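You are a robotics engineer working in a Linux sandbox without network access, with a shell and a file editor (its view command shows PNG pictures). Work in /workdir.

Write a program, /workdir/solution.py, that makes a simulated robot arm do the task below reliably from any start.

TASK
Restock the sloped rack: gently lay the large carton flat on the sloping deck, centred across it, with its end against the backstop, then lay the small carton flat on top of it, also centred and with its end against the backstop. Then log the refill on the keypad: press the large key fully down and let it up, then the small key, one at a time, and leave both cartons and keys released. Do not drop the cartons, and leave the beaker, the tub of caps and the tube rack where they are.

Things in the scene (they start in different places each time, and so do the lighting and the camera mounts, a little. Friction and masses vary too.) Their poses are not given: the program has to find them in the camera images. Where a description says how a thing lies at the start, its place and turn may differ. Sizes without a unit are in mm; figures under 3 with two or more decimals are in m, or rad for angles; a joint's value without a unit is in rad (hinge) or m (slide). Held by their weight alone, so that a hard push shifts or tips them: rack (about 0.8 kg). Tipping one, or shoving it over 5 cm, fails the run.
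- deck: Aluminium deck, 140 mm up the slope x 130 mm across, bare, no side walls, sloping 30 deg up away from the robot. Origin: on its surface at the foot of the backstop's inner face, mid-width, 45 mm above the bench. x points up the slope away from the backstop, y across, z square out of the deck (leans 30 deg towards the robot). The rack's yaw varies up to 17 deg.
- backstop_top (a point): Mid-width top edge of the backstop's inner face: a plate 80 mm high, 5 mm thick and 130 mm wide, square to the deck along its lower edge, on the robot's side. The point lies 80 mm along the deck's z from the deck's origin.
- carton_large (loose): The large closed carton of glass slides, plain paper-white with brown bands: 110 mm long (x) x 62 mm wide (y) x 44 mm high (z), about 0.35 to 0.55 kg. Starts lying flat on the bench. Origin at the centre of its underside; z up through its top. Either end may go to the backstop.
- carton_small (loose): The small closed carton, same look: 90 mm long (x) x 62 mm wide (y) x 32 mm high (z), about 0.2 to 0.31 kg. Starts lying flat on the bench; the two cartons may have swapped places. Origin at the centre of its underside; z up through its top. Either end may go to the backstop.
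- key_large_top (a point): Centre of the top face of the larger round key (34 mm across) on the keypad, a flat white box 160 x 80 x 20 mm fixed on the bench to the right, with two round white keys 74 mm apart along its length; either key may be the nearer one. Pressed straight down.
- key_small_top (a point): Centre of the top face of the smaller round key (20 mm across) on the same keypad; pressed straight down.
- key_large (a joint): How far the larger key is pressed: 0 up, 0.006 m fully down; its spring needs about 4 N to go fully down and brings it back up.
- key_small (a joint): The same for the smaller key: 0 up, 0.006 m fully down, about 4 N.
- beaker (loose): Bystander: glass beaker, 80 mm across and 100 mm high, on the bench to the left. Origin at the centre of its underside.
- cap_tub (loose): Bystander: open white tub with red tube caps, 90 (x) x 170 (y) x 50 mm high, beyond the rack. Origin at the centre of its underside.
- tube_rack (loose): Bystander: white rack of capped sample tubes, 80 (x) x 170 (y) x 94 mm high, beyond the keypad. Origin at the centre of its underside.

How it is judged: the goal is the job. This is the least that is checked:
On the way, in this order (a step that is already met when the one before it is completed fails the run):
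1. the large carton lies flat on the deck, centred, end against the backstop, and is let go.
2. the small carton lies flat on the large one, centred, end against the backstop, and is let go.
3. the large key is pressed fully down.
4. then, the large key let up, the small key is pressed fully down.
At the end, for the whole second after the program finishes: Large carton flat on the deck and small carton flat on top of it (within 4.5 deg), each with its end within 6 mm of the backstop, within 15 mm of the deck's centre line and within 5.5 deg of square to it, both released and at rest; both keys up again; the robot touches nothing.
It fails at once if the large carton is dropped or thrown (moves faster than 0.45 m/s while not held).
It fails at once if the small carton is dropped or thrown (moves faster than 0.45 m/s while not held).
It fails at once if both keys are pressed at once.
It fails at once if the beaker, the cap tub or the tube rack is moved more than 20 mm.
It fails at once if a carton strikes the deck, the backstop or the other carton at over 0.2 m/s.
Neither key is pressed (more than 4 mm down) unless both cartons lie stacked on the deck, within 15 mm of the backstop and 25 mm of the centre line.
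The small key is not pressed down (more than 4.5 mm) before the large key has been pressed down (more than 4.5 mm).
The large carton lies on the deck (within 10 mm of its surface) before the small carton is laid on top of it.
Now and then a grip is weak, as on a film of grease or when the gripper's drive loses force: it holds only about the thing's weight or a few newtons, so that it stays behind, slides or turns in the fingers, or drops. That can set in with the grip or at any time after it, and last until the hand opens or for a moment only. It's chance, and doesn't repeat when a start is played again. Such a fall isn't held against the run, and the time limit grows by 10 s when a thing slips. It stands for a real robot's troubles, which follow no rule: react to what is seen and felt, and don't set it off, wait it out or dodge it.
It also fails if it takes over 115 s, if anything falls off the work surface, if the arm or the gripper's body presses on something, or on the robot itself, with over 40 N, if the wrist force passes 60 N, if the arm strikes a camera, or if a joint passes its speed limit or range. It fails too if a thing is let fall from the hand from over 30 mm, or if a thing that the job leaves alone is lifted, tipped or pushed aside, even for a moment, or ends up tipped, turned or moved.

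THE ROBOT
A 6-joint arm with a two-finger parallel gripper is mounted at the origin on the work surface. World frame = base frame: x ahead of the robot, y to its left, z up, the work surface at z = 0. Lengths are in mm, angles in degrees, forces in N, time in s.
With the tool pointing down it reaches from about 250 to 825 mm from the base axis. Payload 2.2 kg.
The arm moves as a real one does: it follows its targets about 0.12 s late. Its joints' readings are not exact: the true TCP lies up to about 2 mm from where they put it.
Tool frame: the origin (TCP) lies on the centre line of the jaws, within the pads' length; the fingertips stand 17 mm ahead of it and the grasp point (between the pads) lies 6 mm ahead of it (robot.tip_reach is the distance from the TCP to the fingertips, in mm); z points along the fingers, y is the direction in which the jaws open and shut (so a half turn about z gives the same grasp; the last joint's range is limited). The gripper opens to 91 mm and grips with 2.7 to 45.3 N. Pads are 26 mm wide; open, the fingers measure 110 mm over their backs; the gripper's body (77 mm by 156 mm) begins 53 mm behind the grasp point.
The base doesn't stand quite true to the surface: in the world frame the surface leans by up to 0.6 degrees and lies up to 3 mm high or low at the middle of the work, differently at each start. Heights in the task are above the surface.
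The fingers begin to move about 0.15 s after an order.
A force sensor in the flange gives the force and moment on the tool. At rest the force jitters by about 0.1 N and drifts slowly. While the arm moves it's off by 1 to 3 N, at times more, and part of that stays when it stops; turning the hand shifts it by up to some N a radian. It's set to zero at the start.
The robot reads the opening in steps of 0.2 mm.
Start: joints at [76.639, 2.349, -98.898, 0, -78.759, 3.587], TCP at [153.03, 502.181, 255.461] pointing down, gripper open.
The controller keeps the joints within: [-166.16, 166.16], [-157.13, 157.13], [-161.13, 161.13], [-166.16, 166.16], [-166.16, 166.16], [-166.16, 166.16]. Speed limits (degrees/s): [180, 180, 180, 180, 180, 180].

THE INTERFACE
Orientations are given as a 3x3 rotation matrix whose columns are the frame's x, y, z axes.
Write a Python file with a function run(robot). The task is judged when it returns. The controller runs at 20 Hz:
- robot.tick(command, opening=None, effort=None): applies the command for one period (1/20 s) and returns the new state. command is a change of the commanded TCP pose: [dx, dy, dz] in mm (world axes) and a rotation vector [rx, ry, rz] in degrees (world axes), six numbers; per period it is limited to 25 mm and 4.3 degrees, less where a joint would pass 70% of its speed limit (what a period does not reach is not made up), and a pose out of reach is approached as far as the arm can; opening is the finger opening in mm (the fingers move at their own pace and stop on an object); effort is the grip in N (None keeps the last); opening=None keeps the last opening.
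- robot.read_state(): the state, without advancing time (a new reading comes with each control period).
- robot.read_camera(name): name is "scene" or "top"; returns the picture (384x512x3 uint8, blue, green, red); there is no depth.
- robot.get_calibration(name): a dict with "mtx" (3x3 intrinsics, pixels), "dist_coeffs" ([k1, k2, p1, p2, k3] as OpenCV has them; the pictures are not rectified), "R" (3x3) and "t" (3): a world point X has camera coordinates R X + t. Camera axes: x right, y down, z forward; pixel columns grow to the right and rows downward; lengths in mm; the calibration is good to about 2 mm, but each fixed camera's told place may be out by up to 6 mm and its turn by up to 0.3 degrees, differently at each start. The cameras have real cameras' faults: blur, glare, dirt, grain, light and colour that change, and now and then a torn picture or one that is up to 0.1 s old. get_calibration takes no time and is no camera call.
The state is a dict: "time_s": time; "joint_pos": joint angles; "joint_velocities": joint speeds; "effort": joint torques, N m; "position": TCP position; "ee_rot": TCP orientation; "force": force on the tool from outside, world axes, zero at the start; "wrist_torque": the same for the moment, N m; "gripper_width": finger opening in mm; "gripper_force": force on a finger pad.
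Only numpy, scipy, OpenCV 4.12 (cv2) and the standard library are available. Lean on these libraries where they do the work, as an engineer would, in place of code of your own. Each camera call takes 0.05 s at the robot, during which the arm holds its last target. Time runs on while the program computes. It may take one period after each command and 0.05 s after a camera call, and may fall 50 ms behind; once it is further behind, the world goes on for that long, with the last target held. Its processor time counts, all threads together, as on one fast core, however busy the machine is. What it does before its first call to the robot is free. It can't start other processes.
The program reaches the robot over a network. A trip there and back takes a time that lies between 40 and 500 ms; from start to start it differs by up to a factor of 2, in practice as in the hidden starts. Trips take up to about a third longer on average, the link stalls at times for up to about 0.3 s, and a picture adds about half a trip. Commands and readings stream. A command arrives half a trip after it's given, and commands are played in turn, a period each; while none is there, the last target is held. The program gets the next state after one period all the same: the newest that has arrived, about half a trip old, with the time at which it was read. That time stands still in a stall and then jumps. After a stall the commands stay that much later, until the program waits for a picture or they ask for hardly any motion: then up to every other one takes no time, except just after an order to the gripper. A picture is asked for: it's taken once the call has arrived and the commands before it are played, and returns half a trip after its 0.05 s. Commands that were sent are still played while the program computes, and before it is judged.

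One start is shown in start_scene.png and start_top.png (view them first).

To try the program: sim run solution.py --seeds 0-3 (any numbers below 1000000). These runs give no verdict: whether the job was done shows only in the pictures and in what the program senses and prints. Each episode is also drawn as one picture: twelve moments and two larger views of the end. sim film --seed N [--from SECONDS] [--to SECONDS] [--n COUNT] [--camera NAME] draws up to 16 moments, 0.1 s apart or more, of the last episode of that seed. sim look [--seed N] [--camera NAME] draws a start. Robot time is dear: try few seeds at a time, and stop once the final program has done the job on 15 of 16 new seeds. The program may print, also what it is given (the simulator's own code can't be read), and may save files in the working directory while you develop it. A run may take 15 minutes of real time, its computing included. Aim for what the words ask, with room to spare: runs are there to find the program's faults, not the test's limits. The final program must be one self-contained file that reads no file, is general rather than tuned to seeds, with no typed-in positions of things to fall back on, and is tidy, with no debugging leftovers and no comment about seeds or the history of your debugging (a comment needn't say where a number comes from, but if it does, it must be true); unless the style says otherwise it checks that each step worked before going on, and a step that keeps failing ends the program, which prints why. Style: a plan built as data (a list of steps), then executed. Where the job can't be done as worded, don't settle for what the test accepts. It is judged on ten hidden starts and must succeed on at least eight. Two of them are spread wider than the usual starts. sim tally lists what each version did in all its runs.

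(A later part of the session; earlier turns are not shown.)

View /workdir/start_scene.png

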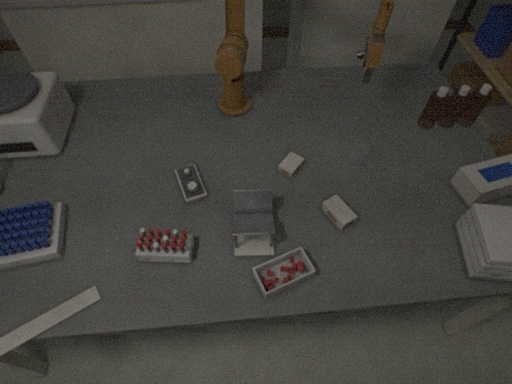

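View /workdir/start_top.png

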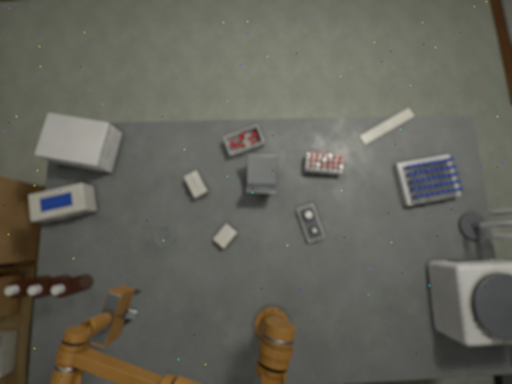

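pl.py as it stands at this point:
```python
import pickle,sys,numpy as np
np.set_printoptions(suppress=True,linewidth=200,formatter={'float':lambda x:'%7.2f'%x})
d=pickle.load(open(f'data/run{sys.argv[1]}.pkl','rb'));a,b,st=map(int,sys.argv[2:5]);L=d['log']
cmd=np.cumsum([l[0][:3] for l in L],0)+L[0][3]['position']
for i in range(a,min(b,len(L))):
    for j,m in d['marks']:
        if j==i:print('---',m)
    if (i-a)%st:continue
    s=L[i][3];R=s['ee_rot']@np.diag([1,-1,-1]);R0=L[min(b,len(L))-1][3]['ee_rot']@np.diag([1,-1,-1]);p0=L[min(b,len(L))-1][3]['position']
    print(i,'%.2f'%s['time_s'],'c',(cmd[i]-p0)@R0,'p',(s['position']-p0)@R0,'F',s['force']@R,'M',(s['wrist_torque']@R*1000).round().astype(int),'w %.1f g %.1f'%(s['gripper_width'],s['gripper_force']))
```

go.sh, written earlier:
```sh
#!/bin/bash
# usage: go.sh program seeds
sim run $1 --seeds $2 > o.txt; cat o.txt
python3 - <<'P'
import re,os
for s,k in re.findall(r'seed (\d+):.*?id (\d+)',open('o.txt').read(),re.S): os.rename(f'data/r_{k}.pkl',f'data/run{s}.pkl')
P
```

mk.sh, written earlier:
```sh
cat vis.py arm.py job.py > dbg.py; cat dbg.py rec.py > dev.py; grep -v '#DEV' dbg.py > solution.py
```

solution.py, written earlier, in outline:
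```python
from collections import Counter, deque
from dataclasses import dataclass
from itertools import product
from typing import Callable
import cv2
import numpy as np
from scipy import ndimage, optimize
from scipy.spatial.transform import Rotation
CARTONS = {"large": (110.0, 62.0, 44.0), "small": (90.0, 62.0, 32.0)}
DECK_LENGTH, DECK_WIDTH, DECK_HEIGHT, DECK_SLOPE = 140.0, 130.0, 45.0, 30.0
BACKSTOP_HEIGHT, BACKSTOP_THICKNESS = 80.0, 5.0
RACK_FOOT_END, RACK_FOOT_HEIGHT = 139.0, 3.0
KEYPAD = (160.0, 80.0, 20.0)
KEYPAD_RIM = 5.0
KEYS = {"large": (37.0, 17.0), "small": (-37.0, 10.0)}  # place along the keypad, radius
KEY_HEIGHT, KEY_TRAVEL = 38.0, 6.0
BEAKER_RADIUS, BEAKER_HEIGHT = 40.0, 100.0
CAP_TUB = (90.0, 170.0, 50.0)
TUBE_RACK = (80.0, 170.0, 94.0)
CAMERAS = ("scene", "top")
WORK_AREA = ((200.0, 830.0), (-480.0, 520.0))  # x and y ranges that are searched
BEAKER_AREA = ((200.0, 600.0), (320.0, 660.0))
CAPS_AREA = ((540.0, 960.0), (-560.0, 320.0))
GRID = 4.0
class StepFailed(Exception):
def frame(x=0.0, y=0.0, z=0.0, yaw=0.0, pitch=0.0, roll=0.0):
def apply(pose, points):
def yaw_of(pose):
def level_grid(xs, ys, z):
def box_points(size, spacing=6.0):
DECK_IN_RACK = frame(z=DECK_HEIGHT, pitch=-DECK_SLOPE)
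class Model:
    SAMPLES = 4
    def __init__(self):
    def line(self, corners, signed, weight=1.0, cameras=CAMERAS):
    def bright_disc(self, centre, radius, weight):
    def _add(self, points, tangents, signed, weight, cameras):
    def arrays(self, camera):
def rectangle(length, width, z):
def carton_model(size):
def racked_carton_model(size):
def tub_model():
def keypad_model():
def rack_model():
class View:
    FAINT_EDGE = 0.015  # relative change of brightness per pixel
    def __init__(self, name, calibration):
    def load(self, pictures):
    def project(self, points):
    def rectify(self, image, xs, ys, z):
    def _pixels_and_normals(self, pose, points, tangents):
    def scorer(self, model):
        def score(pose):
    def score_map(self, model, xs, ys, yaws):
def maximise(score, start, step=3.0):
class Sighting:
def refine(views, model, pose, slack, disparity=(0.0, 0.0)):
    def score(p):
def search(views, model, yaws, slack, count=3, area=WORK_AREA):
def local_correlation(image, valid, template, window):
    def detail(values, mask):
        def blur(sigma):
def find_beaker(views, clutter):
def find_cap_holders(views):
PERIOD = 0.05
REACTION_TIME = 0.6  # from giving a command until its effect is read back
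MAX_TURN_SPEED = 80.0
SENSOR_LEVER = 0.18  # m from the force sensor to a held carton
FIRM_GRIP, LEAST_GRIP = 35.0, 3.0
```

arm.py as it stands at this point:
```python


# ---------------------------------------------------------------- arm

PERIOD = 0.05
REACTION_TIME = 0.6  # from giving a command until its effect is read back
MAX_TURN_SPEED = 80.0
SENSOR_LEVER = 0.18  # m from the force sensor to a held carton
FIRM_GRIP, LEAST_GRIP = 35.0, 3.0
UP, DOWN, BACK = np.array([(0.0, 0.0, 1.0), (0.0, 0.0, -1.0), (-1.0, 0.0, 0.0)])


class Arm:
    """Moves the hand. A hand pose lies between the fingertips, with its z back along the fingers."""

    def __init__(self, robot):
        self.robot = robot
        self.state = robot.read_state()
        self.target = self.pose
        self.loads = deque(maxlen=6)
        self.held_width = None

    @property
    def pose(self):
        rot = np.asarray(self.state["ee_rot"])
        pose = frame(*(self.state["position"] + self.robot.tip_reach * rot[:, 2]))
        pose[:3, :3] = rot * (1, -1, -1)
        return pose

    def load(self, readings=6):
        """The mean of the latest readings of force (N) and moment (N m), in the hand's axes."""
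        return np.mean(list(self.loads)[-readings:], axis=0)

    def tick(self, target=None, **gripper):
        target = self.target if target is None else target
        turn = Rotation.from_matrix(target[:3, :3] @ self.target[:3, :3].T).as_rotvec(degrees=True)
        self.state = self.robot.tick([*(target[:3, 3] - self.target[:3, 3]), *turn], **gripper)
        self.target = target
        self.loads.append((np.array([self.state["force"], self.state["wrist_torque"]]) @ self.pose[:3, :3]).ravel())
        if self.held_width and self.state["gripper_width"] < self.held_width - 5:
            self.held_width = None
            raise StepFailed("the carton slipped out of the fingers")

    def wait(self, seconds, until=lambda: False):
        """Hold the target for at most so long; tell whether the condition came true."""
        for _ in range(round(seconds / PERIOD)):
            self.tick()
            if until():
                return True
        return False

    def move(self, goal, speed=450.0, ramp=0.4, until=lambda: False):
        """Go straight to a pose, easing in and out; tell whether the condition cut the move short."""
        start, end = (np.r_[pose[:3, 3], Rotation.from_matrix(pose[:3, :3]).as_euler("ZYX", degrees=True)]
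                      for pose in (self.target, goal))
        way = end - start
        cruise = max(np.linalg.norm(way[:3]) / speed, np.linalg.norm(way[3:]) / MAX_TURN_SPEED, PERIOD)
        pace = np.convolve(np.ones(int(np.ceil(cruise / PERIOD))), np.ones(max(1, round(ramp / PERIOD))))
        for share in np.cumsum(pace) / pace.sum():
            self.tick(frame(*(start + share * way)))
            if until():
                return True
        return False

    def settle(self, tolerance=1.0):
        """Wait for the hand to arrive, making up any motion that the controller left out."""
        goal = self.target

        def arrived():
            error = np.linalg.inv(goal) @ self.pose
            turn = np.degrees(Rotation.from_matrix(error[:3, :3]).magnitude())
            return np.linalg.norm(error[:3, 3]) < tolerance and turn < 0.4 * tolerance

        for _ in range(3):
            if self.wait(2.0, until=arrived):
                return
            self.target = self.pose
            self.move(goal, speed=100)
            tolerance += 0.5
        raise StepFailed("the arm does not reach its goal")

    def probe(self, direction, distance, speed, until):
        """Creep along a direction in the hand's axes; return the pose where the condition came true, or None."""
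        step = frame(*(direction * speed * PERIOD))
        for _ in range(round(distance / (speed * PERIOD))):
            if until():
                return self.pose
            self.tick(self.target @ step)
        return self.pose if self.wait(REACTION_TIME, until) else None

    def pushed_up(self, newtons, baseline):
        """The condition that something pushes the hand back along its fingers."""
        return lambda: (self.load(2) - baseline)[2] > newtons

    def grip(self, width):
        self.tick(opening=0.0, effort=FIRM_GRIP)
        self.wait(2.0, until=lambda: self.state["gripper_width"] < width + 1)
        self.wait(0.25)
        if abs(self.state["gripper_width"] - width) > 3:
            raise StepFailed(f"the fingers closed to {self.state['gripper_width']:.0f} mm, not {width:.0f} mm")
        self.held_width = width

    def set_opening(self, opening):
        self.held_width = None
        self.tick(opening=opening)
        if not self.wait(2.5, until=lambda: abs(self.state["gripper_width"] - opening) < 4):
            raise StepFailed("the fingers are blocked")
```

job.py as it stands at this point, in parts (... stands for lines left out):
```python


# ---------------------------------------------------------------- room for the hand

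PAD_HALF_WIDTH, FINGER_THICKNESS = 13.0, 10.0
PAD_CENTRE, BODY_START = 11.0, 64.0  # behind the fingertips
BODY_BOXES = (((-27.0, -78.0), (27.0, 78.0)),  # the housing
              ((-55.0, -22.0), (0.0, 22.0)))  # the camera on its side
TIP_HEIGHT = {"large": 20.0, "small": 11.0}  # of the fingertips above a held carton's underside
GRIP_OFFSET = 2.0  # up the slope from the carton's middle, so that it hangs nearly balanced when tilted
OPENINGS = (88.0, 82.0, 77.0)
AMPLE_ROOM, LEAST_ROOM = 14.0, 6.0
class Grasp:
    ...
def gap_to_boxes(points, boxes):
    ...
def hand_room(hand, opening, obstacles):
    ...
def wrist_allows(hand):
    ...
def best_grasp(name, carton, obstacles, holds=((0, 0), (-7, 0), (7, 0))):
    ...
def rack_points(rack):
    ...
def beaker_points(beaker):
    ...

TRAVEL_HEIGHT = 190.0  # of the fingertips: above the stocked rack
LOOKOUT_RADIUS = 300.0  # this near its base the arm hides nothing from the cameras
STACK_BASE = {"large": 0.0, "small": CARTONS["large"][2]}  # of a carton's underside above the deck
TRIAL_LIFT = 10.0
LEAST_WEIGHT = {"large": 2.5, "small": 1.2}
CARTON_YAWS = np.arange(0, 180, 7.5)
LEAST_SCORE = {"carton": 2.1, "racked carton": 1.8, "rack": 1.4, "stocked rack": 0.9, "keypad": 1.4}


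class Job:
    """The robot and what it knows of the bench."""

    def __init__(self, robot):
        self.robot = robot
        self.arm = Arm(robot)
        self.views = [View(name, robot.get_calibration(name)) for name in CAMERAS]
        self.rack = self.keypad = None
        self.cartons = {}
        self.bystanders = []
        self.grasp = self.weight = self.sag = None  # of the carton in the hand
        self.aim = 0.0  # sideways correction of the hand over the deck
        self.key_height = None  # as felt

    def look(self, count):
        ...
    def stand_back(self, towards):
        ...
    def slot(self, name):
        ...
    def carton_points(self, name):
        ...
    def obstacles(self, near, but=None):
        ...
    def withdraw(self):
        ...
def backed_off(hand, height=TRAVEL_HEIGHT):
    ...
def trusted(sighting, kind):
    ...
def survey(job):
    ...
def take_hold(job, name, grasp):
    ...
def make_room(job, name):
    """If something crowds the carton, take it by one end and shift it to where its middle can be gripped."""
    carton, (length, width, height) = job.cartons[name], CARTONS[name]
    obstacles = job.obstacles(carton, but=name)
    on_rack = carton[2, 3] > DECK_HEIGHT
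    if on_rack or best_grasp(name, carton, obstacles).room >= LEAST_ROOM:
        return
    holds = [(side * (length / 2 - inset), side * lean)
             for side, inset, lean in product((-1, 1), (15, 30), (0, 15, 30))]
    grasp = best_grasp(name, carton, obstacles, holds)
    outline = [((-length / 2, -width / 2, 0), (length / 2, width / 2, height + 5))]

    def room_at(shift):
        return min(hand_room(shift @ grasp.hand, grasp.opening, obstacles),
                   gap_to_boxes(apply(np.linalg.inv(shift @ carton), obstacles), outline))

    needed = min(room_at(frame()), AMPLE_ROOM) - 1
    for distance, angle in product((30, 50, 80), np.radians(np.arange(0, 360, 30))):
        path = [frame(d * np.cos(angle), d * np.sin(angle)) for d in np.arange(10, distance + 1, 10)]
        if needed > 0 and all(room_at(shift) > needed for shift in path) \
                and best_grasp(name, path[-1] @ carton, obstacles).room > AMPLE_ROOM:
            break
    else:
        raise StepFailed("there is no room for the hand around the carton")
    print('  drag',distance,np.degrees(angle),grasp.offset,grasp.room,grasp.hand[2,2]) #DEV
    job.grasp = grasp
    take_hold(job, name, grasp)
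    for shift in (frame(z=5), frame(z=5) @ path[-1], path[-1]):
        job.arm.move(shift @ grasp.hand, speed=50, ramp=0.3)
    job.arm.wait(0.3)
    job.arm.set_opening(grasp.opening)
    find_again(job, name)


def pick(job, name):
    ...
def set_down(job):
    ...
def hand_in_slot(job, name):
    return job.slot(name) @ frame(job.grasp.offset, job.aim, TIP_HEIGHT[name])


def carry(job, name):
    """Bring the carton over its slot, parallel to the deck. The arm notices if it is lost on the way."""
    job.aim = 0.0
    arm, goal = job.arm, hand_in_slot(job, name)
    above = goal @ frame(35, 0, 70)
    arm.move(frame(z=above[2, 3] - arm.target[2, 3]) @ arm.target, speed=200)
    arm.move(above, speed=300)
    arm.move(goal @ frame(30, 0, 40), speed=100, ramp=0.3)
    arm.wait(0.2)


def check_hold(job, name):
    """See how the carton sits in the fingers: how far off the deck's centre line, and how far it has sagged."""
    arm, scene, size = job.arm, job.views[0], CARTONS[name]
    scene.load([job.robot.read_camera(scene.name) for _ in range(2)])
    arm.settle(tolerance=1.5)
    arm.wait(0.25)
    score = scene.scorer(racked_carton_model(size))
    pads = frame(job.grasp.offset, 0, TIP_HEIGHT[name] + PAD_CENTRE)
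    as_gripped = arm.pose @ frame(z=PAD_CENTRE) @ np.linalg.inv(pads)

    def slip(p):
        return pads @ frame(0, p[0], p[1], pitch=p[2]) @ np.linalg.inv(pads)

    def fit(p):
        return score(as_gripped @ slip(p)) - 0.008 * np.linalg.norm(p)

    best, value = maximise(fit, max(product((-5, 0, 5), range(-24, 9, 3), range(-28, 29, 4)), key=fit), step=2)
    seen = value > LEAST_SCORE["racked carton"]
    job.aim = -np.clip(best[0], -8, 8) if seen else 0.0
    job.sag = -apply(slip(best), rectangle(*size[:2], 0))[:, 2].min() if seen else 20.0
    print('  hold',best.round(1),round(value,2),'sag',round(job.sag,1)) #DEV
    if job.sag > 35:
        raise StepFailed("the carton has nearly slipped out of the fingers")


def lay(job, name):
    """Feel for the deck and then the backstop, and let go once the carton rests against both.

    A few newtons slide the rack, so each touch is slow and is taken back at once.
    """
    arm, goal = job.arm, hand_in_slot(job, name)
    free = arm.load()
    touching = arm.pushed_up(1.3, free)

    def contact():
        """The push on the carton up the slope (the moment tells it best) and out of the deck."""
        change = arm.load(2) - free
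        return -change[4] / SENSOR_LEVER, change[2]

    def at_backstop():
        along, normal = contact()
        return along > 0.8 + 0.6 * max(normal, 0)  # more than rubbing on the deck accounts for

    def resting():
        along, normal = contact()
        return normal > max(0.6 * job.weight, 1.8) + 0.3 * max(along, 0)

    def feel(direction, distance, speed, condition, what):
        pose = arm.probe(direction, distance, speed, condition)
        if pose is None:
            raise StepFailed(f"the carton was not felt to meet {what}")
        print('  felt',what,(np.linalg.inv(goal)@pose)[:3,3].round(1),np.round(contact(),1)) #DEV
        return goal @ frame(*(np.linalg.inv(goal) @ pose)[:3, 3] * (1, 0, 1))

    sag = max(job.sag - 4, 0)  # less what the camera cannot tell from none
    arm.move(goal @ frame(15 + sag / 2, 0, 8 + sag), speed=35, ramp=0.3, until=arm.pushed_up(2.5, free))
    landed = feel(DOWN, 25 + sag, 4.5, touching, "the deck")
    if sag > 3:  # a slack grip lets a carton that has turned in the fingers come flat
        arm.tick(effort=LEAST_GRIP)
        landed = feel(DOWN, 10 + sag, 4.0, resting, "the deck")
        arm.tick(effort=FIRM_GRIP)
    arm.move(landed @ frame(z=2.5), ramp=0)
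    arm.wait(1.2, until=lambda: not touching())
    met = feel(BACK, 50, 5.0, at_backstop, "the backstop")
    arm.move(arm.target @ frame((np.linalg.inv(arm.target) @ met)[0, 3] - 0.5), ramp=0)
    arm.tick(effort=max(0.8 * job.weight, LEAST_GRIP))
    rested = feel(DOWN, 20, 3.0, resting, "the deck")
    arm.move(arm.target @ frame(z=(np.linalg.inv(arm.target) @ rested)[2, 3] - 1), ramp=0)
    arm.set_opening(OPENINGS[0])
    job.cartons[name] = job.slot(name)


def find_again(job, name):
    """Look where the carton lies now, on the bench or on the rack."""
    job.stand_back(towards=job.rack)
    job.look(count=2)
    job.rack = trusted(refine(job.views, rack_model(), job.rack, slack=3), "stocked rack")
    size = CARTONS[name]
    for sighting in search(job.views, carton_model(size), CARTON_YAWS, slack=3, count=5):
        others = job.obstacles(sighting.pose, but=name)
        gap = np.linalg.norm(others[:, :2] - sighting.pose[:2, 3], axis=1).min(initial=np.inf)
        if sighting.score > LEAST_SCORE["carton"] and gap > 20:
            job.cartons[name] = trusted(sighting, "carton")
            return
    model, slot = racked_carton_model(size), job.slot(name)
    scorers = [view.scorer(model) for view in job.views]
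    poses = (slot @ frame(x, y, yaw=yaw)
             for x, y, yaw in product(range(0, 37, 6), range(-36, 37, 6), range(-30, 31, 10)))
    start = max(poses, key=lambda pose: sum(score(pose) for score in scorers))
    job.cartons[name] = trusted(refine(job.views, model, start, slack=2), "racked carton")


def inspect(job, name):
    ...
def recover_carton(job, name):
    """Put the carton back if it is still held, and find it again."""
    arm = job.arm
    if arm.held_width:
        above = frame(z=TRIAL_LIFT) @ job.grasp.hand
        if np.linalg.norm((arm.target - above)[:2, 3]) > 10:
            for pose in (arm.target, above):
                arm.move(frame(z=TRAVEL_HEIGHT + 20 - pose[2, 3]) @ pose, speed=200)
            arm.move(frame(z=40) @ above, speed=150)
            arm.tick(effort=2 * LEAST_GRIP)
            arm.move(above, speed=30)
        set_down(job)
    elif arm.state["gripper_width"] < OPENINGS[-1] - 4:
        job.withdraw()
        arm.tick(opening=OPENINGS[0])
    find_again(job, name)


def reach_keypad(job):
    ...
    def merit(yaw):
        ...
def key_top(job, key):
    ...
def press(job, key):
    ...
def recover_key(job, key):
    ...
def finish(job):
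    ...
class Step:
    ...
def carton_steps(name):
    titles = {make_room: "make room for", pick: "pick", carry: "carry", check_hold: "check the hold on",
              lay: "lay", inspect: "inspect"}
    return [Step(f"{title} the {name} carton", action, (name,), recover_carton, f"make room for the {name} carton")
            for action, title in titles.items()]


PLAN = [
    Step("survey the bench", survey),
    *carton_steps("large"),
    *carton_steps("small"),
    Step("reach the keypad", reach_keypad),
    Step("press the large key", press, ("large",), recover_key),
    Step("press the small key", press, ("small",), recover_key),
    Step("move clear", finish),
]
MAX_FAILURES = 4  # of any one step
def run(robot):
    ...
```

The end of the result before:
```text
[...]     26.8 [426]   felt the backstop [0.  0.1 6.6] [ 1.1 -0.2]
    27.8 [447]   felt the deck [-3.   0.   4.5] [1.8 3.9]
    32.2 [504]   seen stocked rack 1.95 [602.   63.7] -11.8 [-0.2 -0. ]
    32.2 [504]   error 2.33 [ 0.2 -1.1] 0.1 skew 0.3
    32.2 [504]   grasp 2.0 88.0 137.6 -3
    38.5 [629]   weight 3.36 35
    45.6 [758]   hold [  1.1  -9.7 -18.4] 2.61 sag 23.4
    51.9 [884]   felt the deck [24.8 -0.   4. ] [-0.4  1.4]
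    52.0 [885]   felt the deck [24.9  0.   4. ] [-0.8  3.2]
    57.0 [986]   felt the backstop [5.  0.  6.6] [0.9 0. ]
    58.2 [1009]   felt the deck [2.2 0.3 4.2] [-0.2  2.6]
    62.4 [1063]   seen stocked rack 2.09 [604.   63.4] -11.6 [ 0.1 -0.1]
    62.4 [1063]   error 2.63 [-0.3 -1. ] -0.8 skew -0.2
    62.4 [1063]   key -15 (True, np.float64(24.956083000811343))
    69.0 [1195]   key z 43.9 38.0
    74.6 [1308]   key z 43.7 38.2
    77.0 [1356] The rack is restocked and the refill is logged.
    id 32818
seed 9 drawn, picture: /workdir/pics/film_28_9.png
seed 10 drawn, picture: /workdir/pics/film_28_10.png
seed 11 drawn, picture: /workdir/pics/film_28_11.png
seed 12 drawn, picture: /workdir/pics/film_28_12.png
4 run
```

```bash
cd /workdir; cat > t8.py <<'E'
import pickle,sys,re
from solution import *
T=[]
for s in sys.argv[1:]:
    d=pickle.load(open(f'data/run{s}.pkl','rb'));v=View('scene',d['cal']['scene'])
    M=d['marks']
    for i,(k,m) in enumerate(M):
        if m.startswith('> check the hold') and 'RECOVER' not in m and 'hold' in M[i+1][1]:
            n='large' if 'large' in m else 'small';st=d['log'][M[i+1][0]-1][3];H=frame(*(st['position']+17*st['ee_rot'][:,2]));H[:3,:3]=st['ee_rot']*(1,-1,-1)
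            C=H@frame(-2,0,-TIP_HEIGHT[n]);a=np.mean([im for kk,_,im in d['ims'] if kk==k],0);a=a*110/np.median(a);u,w=v.project(C[:3,3]).astype(int)
            a=cv2.resize(np.clip(a[w-32:w+32,u-32:u+32],0,255).astype(np.uint8),(384,384),interpolation=2)
            for p in np.vstack([rectangle(*CARTONS[n]),rectangle(*CARTONS[n][:2],0)[1:3]]):cv2.circle(a,((v.project(apply(C,p))-(u-32.5,w-32.5))*6).astype(int),2,(0,255,0),-1)
            T.append(a)
while len(T)%4:T.append(0*T[0])
cv2.imwrite('z.png',np.vstack([np.hstack(T[i:i+4]) for i in range(0,len(T),4)]))
E
python3 t8.py 9 10 11 12; sim film --seed 11 --from 6 --to 16 --n 8 --camera top; python3 pl.py 12 1 132 5 | cut -c1-95;python3 pl.py 12 132 262 5 | cut -c1-120
```

View /workdir/z.png

View /workdir/pics/film_28_11.png

```text
picture: /workdir/pics/part_0_11.png
---   seen carton 3.02 [589.2 218.3] 80.2 [ 2.6 -2.1]
---   seen carton 3.07 [547.1 345.7] -3.2 [ 2.9 -2.7]
---   seen rack 2.3 [601.   63.2] -11.4 [ 0.6 -0.3]
---   seen keypad 2.59 [ 552.9 -256. ] -149.0 [-0.8  1.2]
--- > make room for the large carton 
--- > pick the large carton 
---   grasp 2.0 88.0 31.6 80
1 4.86 c [ 203.61  477.34  207.30] p [ 203.61  477.34  207.31] F [  -0.02    0.43    0.06] M [-
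6 5.12 c [ 187.77  439.96  203.71] p [ 203.62  477.34  207.31] F [  -0.21    0.09   -0.02] M [-
11 5.36 c [ 148.69  347.75  194.85] p [ 199.43  460.51  209.42] F [   1.39    1.26    0.53] M [
16 5.62 c [ 106.45  248.06  185.28] p [ 168.04  385.06  202.71] F [  -0.79    1.89   -2.58] M [
21 5.87 c [  64.20  148.37  175.70] p [ 125.69  287.74  195.01] F [  -1.18   -1.70    2.68] M [
26 6.11 c [  23.01   51.18  166.37] p [  82.00  193.03  182.12] F [  -1.70   -0.64    2.16] M [
31 6.37 c [   1.88    1.33  161.58] p [  38.57   90.29  172.56] F [  -1.46   -0.46   -1.25] M [
36 6.62 c [   0.83   -1.23  142.40] p [   7.56   14.81  164.85] F [  -0.05   -0.91   -0.16] M [
41 6.87 c [   0.84   -1.42   87.48] p [   1.41   -1.59  158.86] F [  -0.61    1.25    0.81] M [
46 7.12 c [   0.84   -1.58   42.02] p [   2.63   -3.61  115.20] F [  -0.21    0.25    0.33] M [
51 7.37 c [   0.84   -1.60   36.34] p [   2.35   -3.37   60.19] F [  -0.86    0.02   -0.25] M [
56 7.61 c [   0.84   -1.60   36.34] p [   1.76   -2.05   38.37] F [  -0.40    0.14    0.25] M [
61 7.87 c [   0.85   -1.63   28.84] p [   1.68   -1.91   37.76] F [   0.02   -0.10    0.28] M [
66 8.10 c [   0.85   -1.68   13.84] p [   1.68   -1.92   35.23] F [  -0.26    0.82    0.45] M [
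71 8.36 c [   0.85   -1.74   -1.16] p [   1.40   -1.55   20.91] F [  -0.39    0.11    0.19] M [
76 8.61 c [   0.85   -1.76   -8.66] p [   1.32   -1.63    5.81] F [  -0.45    0.45   -0.43] M [
81 8.87 c [   0.85   -1.76   -8.66] p [   1.03   -1.62   -6.54] F [  -0.27    0.45   -0.13] M [
86 9.12 c [   0.85   -1.76   -8.66] p [   1.14   -1.79   -7.96] F [  -0.05    0.25    0.50] M [
91 9.37 c [   0.85   -1.76   -8.66] p [   1.14   -1.79   -7.96] F [  -0.03    0.39    0.16] M [
96 9.62 c [   0.85   -1.76   -8.66] p [   1.14   -1.79   -7.97] F [  -0.13   -0.03    0.51] M [
101 9.88 c [   0.85   -1.76   -8.66] p [   1.14   -1.79   -7.96] F [  -0.05    0.48    0.58] M 
106 10.12 c [   0.85   -1.76   -8.66] p [   1.17   -1.87   -7.97] F [  -1.15   -0.16    0.47] M
111 10.37 c [   0.85   -1.76   -8.66] p [   1.17   -1.87   -7.97] F [  -0.75   -0.17    0.08] M
116 10.62 c [   0.85   -1.74   -1.66] p [   1.17   -1.87   -7.97] F [  -0.51    0.01    0.18] M
121 10.86 c [   0.85   -1.73    1.34] p [   1.17   -1.85   -7.95] F [   0.39   -0.65   -2.88] M
126 11.12 c [   0.85   -1.73    1.34] p [   0.07   -0.11   -1.26] F [  -0.12   -0.38   -3.55] M
131 11.37 c [   0.85   -1.73    1.34] p [   0.00    0.00    0.00] F [  -0.17    0.49   -3.95] M
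---   weight 4.37 35
--- > carry the large carton 
132 11.41 c [-121.84  152.05  -52.86] p [-124.58  151.14  -54.18] F [  -0.30    0.24   -4.10] M [-25 -21  25] w 61.9 g 3
137 11.64 c [-109.45  152.05  -31.37] p [-123.38  151.71  -53.71] F [  -0.42    0.02   -3.75] M [-43 -12  10] w 61.9 g 3
142 11.91 c [ -85.27  152.04   10.53] p [-116.78  151.94  -42.93] F [   0.85    0.18   -5.01] M [-28   6  -3] w 61.9 g 3
147 12.18 c [ -62.33  152.03   50.29] p [ -93.39  152.46   -3.80] F [   0.10    1.24   -4.38] M [-23 -17  11] w 61.9 g 3
152 12.41 c [ -53.03  152.03   66.41] p [ -70.09  152.56   36.34] F [   0.08    1.16   -4.63] M [-13 -10  10] w 61.9 g 3
157 12.67 c [ -48.02  140.65   63.52] p [ -53.72  152.43   64.15] F [   0.30   -0.03   -3.37] M [-16  -4  10] w 61.9 g 3
162 12.88 c [ -35.68  112.60   56.39] p [ -50.05  150.22   67.86] F [   0.87    0.28   -3.18] M [-11 -21   7] w 61.9 g 3
167 13.16 c [ -22.33   82.26   48.68] p [ -37.22  128.71   63.64] F [  -0.14    0.37   -4.07] M [  6 147 -15] w 61.9 g 3
172 13.42 c [  -8.98   51.93   40.98] p [ -23.61   98.18   55.92] F [  -0.00    1.31   -5.09] M [-65 291 -15] w 61.9 g 3
177 13.66 c [   4.36   21.60   33.27] p [ -11.38   70.17   48.87] F [  -2.40    1.86   -4.82] M [-98 434  -6] w 61.9 g 3
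182 13.91 c [  12.71    2.64   28.45] p [   1.97   39.17   41.13] F [  -0.95    2.61   -2.35] M [-73 567 -10] w 61.9 g 3
187 14.17 c [  12.99    0.37   23.59] p [  14.20    8.24   33.62] F [  -0.80    2.98   -4.61] M [-210  645   12] w 61.9 
192 14.41 c [   9.90    0.37    5.02] p [  18.62   -0.43   31.18] F [  -0.91    2.63   -4.14] M [-185  697   13] w 61.9 
197 14.66 c [   8.72    0.38   -2.12] p [  15.03    1.36   18.57] F [  -1.62    3.72   -3.81] M [-173  719   10] w 61.9 
--- > check the hold on the large carton 
202 15.65 c [   8.72    0.38   -2.12] p [   9.22    0.74   -1.49] F [  -0.85    2.94   -4.17] M [-166  702   17] w 61.9 
207 15.90 c [   8.72    0.38   -2.12] p [   9.22    0.74   -1.49] F [  -1.16    2.95   -3.75] M [-164  694   13] w 61.9 
212 16.15 c [   8.72    0.38   -2.12] p [   9.22    0.74   -1.49] F [  -0.81    2.70   -4.02] M [-159  696   20] w 61.9 
217 16.41 c [   8.72    0.38   -2.12] p [   9.22    0.74   -1.49] F [  -1.25    2.69   -3.77] M [-161  697   19] w 61.9 
222 16.65 c [   8.72    0.38   -2.12] p [   9.22    0.74   -1.49] F [  -1.12    2.63   -3.83] M [-161  689   17] w 61.9 
227 16.90 c [   8.72    0.38   -2.12] p [   9.22    0.74   -1.49] F [  -1.13    2.81   -3.74] M [-160  700   20] w 61.9 
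232 17.15 c [   8.72    0.38   -2.12] p [   9.22    0.74   -1.49] F [  -1.42    2.62   -4.08] M [-167  692   21] w 61.9 
237 17.38 c [   8.72    0.38   -2.12] p [   9.22    0.74   -1.49] F [  -1.28    3.03   -3.80] M [-159  694   19] w 61.9 
242 17.64 c [   7.02    0.30   -1.82] p [   9.22    0.74   -1.49] F [  -1.21    2.88   -4.09] M [-162  699   19] w 61.9 
247 17.91 c [   1.37    0.06   -0.79] p [   8.50    0.53   -1.80] F [  -0.79    2.63   -3.87] M [-163  672   22] w 61.9 
252 18.14 c [  -0.32   -0.02   -0.49] p [   2.79   -1.73   -2.86] F [  -0.88    2.32   -4.43] M [-167  712   12] w 61.9 
257 18.39 c [  -0.32   -0.02   -0.49] p [   0.08   -1.07   -0.35] F [  -0.91    2.65   -4.08] M [-164  725    1] w 61.9
```

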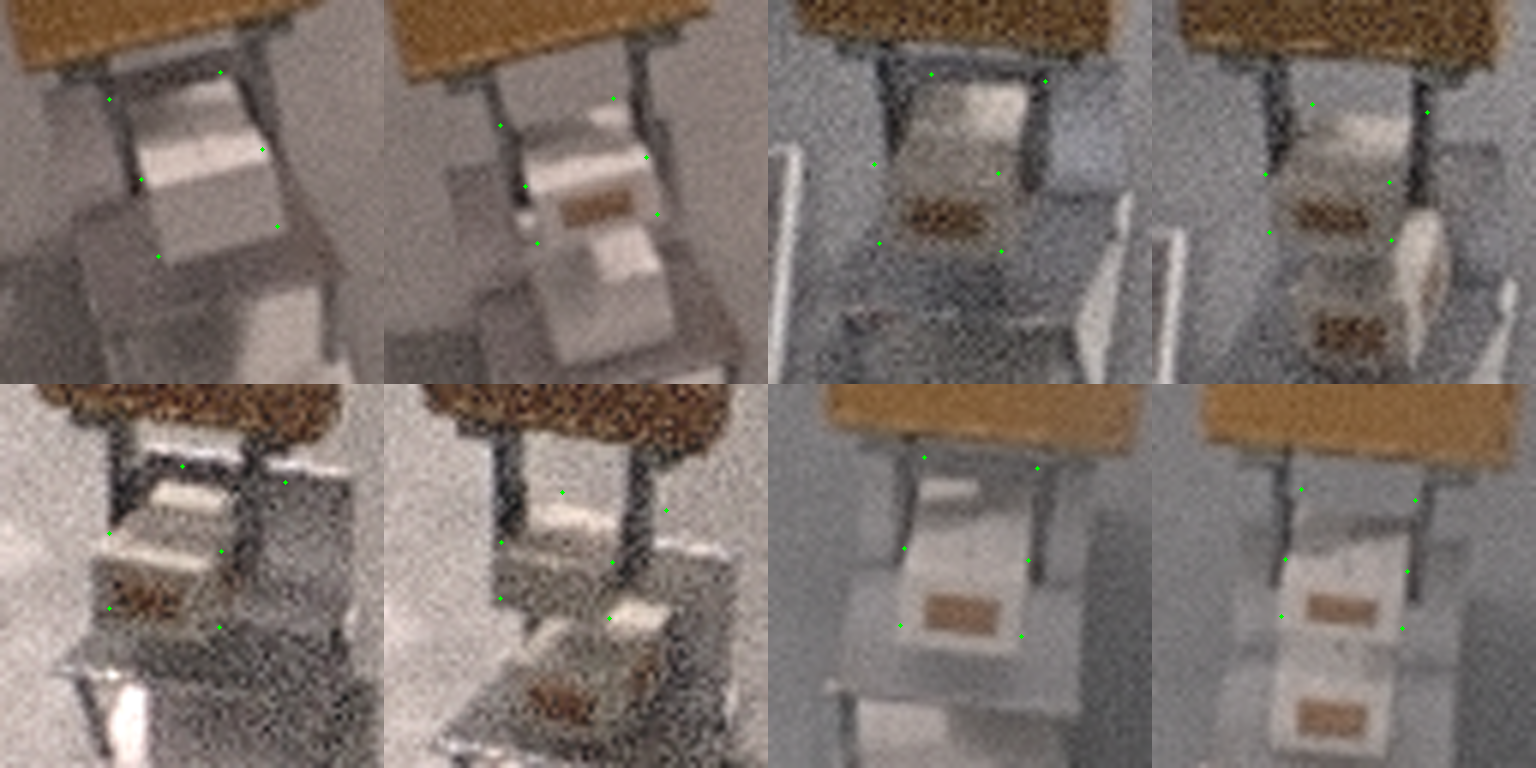

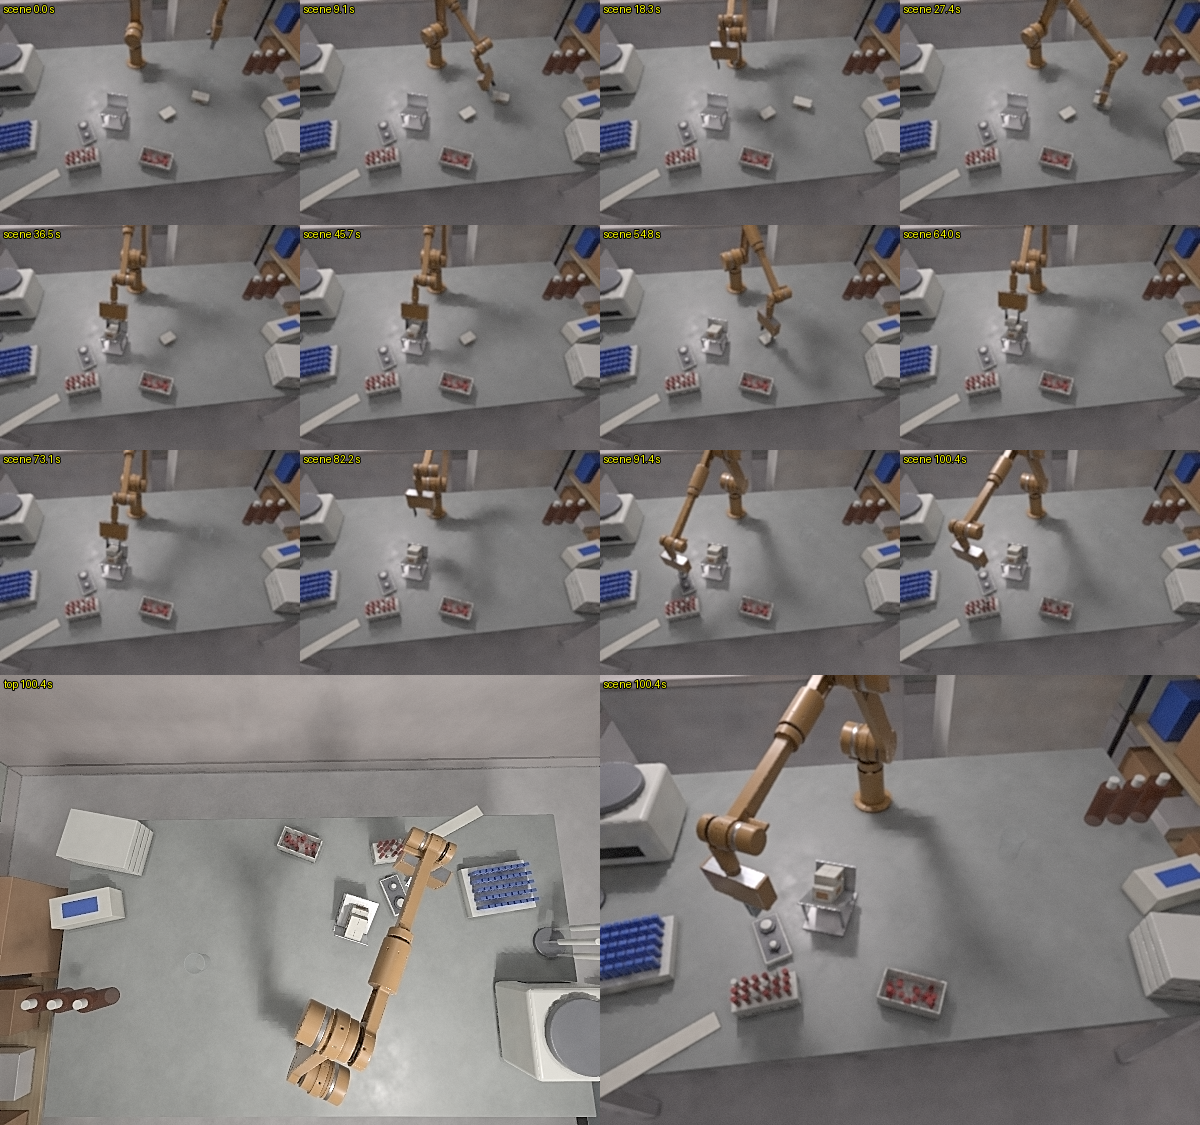

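```bash
cd /workdir; python3 - <<'E'
s=open('arm.py').read()
s=s.replace("""        self.state = self.robot.tick([*(target[:3, 3] - self.target[:3, 3]), *turn], **gripper)""","""        tcp = self.robot.tip_reach * UP
        self.state = self.robot.tick([*(apply(target, tcp) - apply(self.target, tcp)), *turn], **gripper)""")
open('arm.py','w').write(s)
s=open('job.py').read()
def cut(a,b,new):
    global s
    i=s.index(a);j=s.index(b,i);s=s[:i]+new+s[j:]
s=s.replace("self.grasp = self.weight = self.sag = None","self.grasp = self.weight = None").replace("        self.aim = 0.0  # sideways correction of the hand over the deck\n","").replace("job.grasp.offset, job.aim,","job.grasp.offset, 0,").replace("    job.aim = 0.0\n","")
s=s.replace("PAD_CENTRE, BODY_START = 11.0, 64.0","BODY_START = 64.0").replace('check_hold: "check the hold on",\n              ','')
cut("    arm.move(goal @ frame(30, 0, 40)","def lay(","""    arm.move(goal @ frame(28, 0, 35), speed=100, ramp=0.3)
    arm.settle(tolerance=1.5)
    arm.wait(0.3)


""")
cut("    sag = max(","def find_again(",'''    def rest():
        """With the grip slack, a carton that has turned in the fingers comes flat as it is lowered."""
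        arm.tick(effort=max(0.8 * job.weight, LEAST_GRIP))
        return feel(DOWN, 45, 3.0, resting, "the deck")

    light_grip = 2 * job.weight + 2
    arm.tick(effort=light_grip)
    if arm.move(goal @ frame(13, 0, 9), speed=18, ramp=0.3, until=arm.pushed_up(1.8, free)):
        print(f"The {name} carton touched early: it has shifted in the fingers.")
        arm.move(level_with(arm.pose), ramp=0)
        arm.wait(REACTION_TIME + 0.2)
        landed = rest()
    else:
        landed = feel(DOWN, 25, 4.0, touching, "the deck")
    for _ in range(3):
        arm.tick(effort=light_grip)
        arm.move(landed @ frame(z=2.5), ramp=0)
        if not arm.wait(1.2, until=lambda: not touching()):
            arm.probe(UP, 6, 4.0, lambda: not touching())
        met = feel(BACK, 55, 4.0, at_backstop, "the backstop")
        arm.move(arm.target @ frame((np.linalg.inv(arm.target) @ met)[0, 3] - 1), ramp=0)
        rested = rest()
        if (np.linalg.inv(landed) @ rested)[2, 3] > -2:
            break
        landed = rested @ frame(3)  # it has only now come flat, which may have drawn it off the backstop
    arm.move(arm.target @ frame(z=(np.linalg.inv(arm.target) @ rested)[2, 3] - 1), ramp=0)
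    arm.set_opening(OPENINGS[0])
    job.cartons[name] = job.slot(name)


''')
s=s.replace("        return goal @ frame(*(np.linalg.inv(goal) @ pose)[:3, 3] * (1, 0, 1))\n","        return level_with(pose)\n")
s=s.replace("    def feel(",'''    def level_with(pose):
        """The nearest pose that is square to the deck and on its centre line."""
        return goal @ frame(*(np.linalg.inv(goal) @ pose)[:3, 3] * (1, 0, 1))

    def feel(''').replace("level_with","squared")
s=s.replace('"racked carton": 1.8','"racked carton": 1.3')
cut("    elif arm.state[\"gripper_width\"] < OPENINGS[-1] - 4:","    find_again(job, name)\n\n\ndef reach",'''    elif arm.state["gripper_width"] < OPENINGS[-1] - 4:
        arm.set_opening(OPENINGS[-1])
''')
open('job.py','w').write(s)
E
sh mk.sh; ./go.sh dev.py 13-20 | grep -v '> \|seen carton\|seen rack\|seen keypad\|drawn\|printed\| id \| key -\?[0-9]'
```

```text
seed 13: ran (74.9 s, 1.98 s of it while the program computed)
  peaks (forces smoothed over 0.04 s; joint_speed as a share of its limit): {'wrist_N': 16.01, 'joint_speed': 0.37}
    4.0 [1]   grasp 2.0 88.0 54.2 -24
    13.0 [141]   weight 5.04 35
    21.4 [309]   felt the deck [13.4  0.4  1.8] [-0.6  1.7]
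    25.7 [396]   felt the backstop [2.2 0.4 5.1] [ 1.  -0.7]
    27.6 [433]   felt the deck [1.3 0.6 1.8] [-0.1  3.3]
    32.9 [497]   seen stocked rack 1.58 [654.   85.2] -7.1 [-0.8  0.2]
    32.9 [497]   error 2.91 [-0.7  0.2] -0.4 skew -0.4
    32.9 [497]   grasp 2.0 88.0 135.0 -16
    39.2 [624]   weight 2.21 35
    48.1 [801]   felt the deck [13.  -0.  -0.3] [-0.9  3.2]
    52.1 [881]   felt the backstop [1.4 0.1 2.1] [ 0.8 -0.1]
    53.4 [907]   felt the deck [-1.1  0.2 -0.3] [5.2 5. ]
    58.5 [967]   seen stocked rack 1.77 [654.5  85. ] -6.9 [-0.6  0.1]
    58.5 [967]   error 2.92 [-1.3  1.1] -0.5 skew -0.2
    65.1 [1099]   key z 40.7 36.1
    70.9 [1214]   key z 41.1 35.7
    73.3 [1262] The rack is restocked and the refill is logged.
seed 14: ran (71.14 s, 1.93 s of it while the program computed)
  peaks (forces smoothed over 0.04 s; joint_speed as a share of its limit): {'wrist_N': 13.21, 'joint_speed': 0.47}
    4.0 [1]   grasp 2.0 88.0 80.6 109
    12.5 [134]   weight 5.58 35
    20.7 [298]   felt the deck [13.4 -0.1  3.2] [-0.3  2. ]
    23.9 [361]   felt the backstop [6.  0.3 6.4] [1.  0.1]
    25.1 [384]   felt the deck [3.1 0.1 4. ] [0.5 3.9]
    30.0 [442]   seen stocked rack 1.55 [ 5.93e+02 -2.00e-01] 14.6 [ 0.2 -0.1]
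    30.0 [442]   error 2.63 [1.6 4. ] -1.6 skew -0.8
    30.0 [442]   grasp 2.0 88.0 24.0 57
    36.4 [570]   weight 2.7 35
    44.4 [731]   felt the deck [12.7  0.1  1.2] [-0.7  2.3]
    48.0 [803]   felt the backstop [ 2.8 -0.   3.7] [ 0.9 -0.1]
    48.9 [821]   felt the deck [ 1.6 -0.3  3.7] [1.3 2.4]
    53.7 [876]   seen stocked rack 1.77 [595.4  -1.2] 15.5 [-0.2 -0.3]
    53.7 [876]   error 2.62 [1.6 4.7] -1.4 skew -0.7
    60.7 [1015]   key z 42.0 36.5
    67.1 [1144]   key z 42.0 36.2
    69.5 [1192] The rack is restocked and the refill is logged.
seed 15: ran (80.07 s, 1.95 s of it while the program computed)
  peaks (forces smoothed over 0.04 s; joint_speed as a share of its limit): {'wrist_N': 12.55, 'joint_speed': 0.39}
    4.8 [1]   grasp 2.0 88.0 85.6 35
    13.4 [135]   weight 4.47 35
    22.8 [322]   felt the deck [13.6  0.4 -0.4] [-0.7  2.6]
    27.3 [412]   felt the backstop [1.5 0.4 2.9] [ 0.9 -0.5]
    29.1 [448]   felt the deck [ 1.2  0.6 -0.4] [-0.1  3.3]
    34.5 [508]   seen stocked rack 1.82 [565.6 -35.4] -16.1 [ 1.4 -0.7]
    34.5 [508]   error 2.92 [1.7 1.8] 0.1 skew 0.5
    34.5 [508]   grasp 2.0 88.0 115.6 -10
    41.2 [643]   weight 2.97 35
    51.0 [836]   felt the deck [13.   0.1 -1.4] [-0.4  2. ]
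    55.5 [928]   felt the backstop [-0.2  0.1  1.2] [ 1.1 -0.8]
    56.7 [952]   felt the deck [-3.6  0.1 -0.9] [3.4 4.8]
    62.0 [1008]   seen stocked rack 1.81 [567.1 -35.6] -14.1 [ 0.3 -0.2]
    62.0 [1008]   error 2.8 [3.  1.8] -1.3 skew -1.8
    69.8 [1164]   key z 34.7 29.7
    75.7 [1283]   key z 35.8 30.0
    78.3 [1336] The rack is restocked and the refill is logged.
seed 16: ran (68.15 s, 1.97 s of it while the program computed)
  peaks (forces smoothed over 0.04 s; joint_speed as a share of its limit): {'wrist_N': 11.8, 'joint_speed': 0.38}
    3.0 [1]   grasp 2.0 88.0 70.6 70
    11.3 [128]   weight 4.26 35
    19.6 [295]   felt the deck [13.4  0.4  2.5] [-0.3  3. ]
    23.6 [373]   felt the backstop [2.3 0.4 5.8] [ 0.9 -0.5]
    24.7 [396]   felt the deck [-0.7  0.3  3.2] [1.5 4.4]
    29.1 [452]   seen stocked rack 1.35 [579.9 -43.4] -6.7 [-0.7  0.8]
    29.1 [452]   error 3.07 [-2.1 -0.3] 0.7 skew 0.8
    29.1 [452]   grasp 2.0 88.0 60.2 -26
    34.9 [569]   weight 3.36 35
    43.0 [731]   felt the deck [12.8 -0.3  1.2] [-1.2  3.4]
    46.8 [807]   felt the backstop [ 2.4 -0.2  3.7] [ 1.1 -0.6]
    48.0 [832]   felt the deck [-0.8 -0.   1.5] [4.7 5.8]
    52.5 [889]   seen stocked rack 1.63 [578.5 -42.9] -7.5 [-0.7  0.7]
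    52.5 [889]   error 3.0 [-0.9 -0.7] 1.0 skew 0.6
    58.6 [1013]   key z 45.5 40.2
    64.3 [1127]   key z 45.2 39.9
    66.6 [1172] The rack is restocked and the refill is logged.
seed 17: ran (76.51 s, 2.0 s of it while the program computed)
  peaks (forces smoothed over 0.04 s; joint_speed as a share of its limit): {'wrist_N': 12.71, 'joint_speed': 0.54}
    2.9 [1]   grasp 2.0 88.0 50.9 27
    10.9 [120]   weight 5.12 35
    18.7 [276]   felt the deck [15.2  0.6 12.4] [0.7 1.4]
    22.3 [348]   felt the backstop [ 3.9  0.3 15.7] [ 1.  -0.3]
    26.5 [432]   felt the deck [3.8 0.3 4.7] [0.  3.4]
    28.8 [477]   felt the backstop [2.1 0.3 8. ] [0.9 0. ]
    30.1 [503]   felt the deck [-0.6  0.   5.4] [3.  4.1]
    34.6 [563]   seen stocked rack 1.2 [ 495.7 -148.4] -5.4 [ 0.6 -0.5]
    34.6 [563]   error 3.02 [-4.7 -0.6] 2.1 skew 1.1
    34.6 [563]   grasp 2.0 88.0 inf -42
    40.7 [685]   weight 3.27 35
    49.7 [863]   felt the deck [12.9  0.1 -0.5] [-0.4  2.9]
    54.7 [963]   felt the backstop [-2.9  0.   2.1] [ 0.8 -0.3]
    56.0 [990]   felt the deck [-4.9 -0.2 -0.8] [4.3 5.4]
    60.0 [1040]   seen stocked rack 1.46 [ 491.  -147.5] -7.5 [-1.1 -1.2]
    60.0 [1040]   error 3.06 [1.2 3.6] 3.8 skew 1.9
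    67.0 [1181]   key z 37.9 33.1
    72.7 [1293]   key z 36.9 32.9
    75.0 [1339] The rack is restocked and the refill is logged.
seed 18: ran (71.08 s, 1.92 s of it while the program computed)
  peaks (forces smoothed over 0.04 s; joint_speed as a share of its limit): {'wrist_N': 15.01, 'joint_speed': 0.47}
    4.3 [1]   grasp 2.0 88.0 63.2 82
    12.8 [133]   weight 4.62 35
    21.4 [304]   felt the deck [13.2  0.3  2. ] [-0.3  2.5]
    25.0 [376]   felt the backstop [3.9 0.4 5.3] [ 1.1 -0.5]
    25.7 [390]   felt the deck [2.9 0.7 5.6] [2.  3.5]
    30.7 [447]   seen stocked rack 1.63 [477.5 -47.4] -16.7 [1.5 0.4]
    30.7 [447]   error 1.93 [2.5 6.2] 2.2 skew 0.9
    30.7 [447]   grasp 2.0 88.0 72.4 38
    37.4 [582]   weight 2.86 35
    45.2 [738]   felt the deck [12.2 -0.4  4.3] [-0.4  1.8]
    47.8 [790]   felt the backstop [ 6.  -0.4  6.9] [ 0.9 -0.3]
    49.6 [825]   felt the deck [4.2 0.4 3.1] [5.  3.9]
    54.4 [876]   seen stocked rack 2.03 [481.5 -44.7] -15.7 [-1.1 -0. ]
    54.4 [876]   error 1.95 [-0.5  0.9] 4.6 skew -0.9
    61.0 [1010]   key z 41.3 36.3
    67.0 [1129]   key z 42.8 36.8
    69.5 [1178] The rack is restocked and the refill is logged.
seed 19: ran (70.76 s, 1.85 s of it while the program computed)
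  peaks (forces smoothed over 0.04 s; joint_speed as a share of its limit): {'wrist_N': 12.65, 'joint_speed': 0.4}
    3.2 [1]   grasp 2.0 88.0 60.1 15
    11.1 [122]   weight 4.81 35
    19.6 [292]   felt the deck [13.3  0.3  2.2] [-0.   1.4]
    23.5 [370]   felt the backstop [2.2 0.4 5.5] [ 0.8 -0.1]
    24.7 [394]   felt the deck [-0.3  0.7  3. ] [3.4 6.5]
    29.1 [449]   seen stocked rack 1.7 [525.8  14.8] -15.0 [-0.5 -0.4]
    29.1 [449]   error 2.88 [-0.5  2.8] 0.2 skew 0.1
    29.1 [449]   grasp 2.0 88.0 63.8 12
    35.3 [574]   weight 2.94 35
    43.7 [742]   felt the deck [12.9  0.  -0.5] [-0.9  2.9]
    48.2 [831]   felt the backstop [-1.1  0.1  2.1] [ 1.  -0.3]
    49.4 [856]   felt the deck [-3.   0.8 -0.2] [4.3 3.9]
    53.8 [908]   seen stocked rack 1.77 [524.8  15.9] -14.8 [-0.8 -0.2]
    53.8 [908]   error 2.91 [0.3 2.2] -0.4 skew -0.2
    61.1 [1054]   key z 39.3 33.6
    66.9 [1171]   key z 38.5 33.2
    69.2 [1216] The rack is restocked and the refill is logged.
seed 20: ran (75.83 s, 1.88 s of it while the program computed)
  peaks (forces smoothed over 0.04 s; joint_speed as a share of its limit): {'wrist_N': 15.74, 'joint_speed': 0.45}
    4.5 [1]   grasp 2.0 88.0 79.0 70
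    12.8 [129]   weight 5.18 35
    19.0 [253] The large carton touched early: it has shifted in the fingers.
    22.2 [316]   felt the deck [18.4 -0.2 12.4] [-0.1  4.5]
    25.5 [382]   felt the backstop [11.6  0.3 15.8] [ 1.2 -0.3]
    27.1 [414]   felt the deck [10.  -0.2 13.2] [-0.3  3.3]
    32.6 [475]   seen stocked rack 1.77 [ 489.2 -104. ] -0.2 [0.4 0.5]
    32.6 [475]   error 2.78 [ 4.9 -5.1] 2.2 skew 0.1
    32.6 [475]   grasp 2.0 88.0 124.7 108
    39.6 [615]   weight 3.29 35
    48.1 [785]   felt the deck [11.5 -0.3  3.5] [0.1 1.6]
    53.2 [888]   felt the backstop [-4.1 -0.2  6.2] [ 1.2 -0.7]
    54.6 [915]   felt the deck [-7.  -0.3  3.3] [5.8 4.7]
    59.6 [967]   seen stocked rack 1.79 [ 491.2 -103.7] -1.0 [-1.   0.3]
    59.6 [967]   error 3.03 [-5.8 -5.6] -0.9 skew 0.6
    66.0 [1096]   key z 42.6 37.9
    71.6 [1208]   key z 42.5 38.0
    74.2 [1259] The rack is restocked and the refill is logged.
8 run
```

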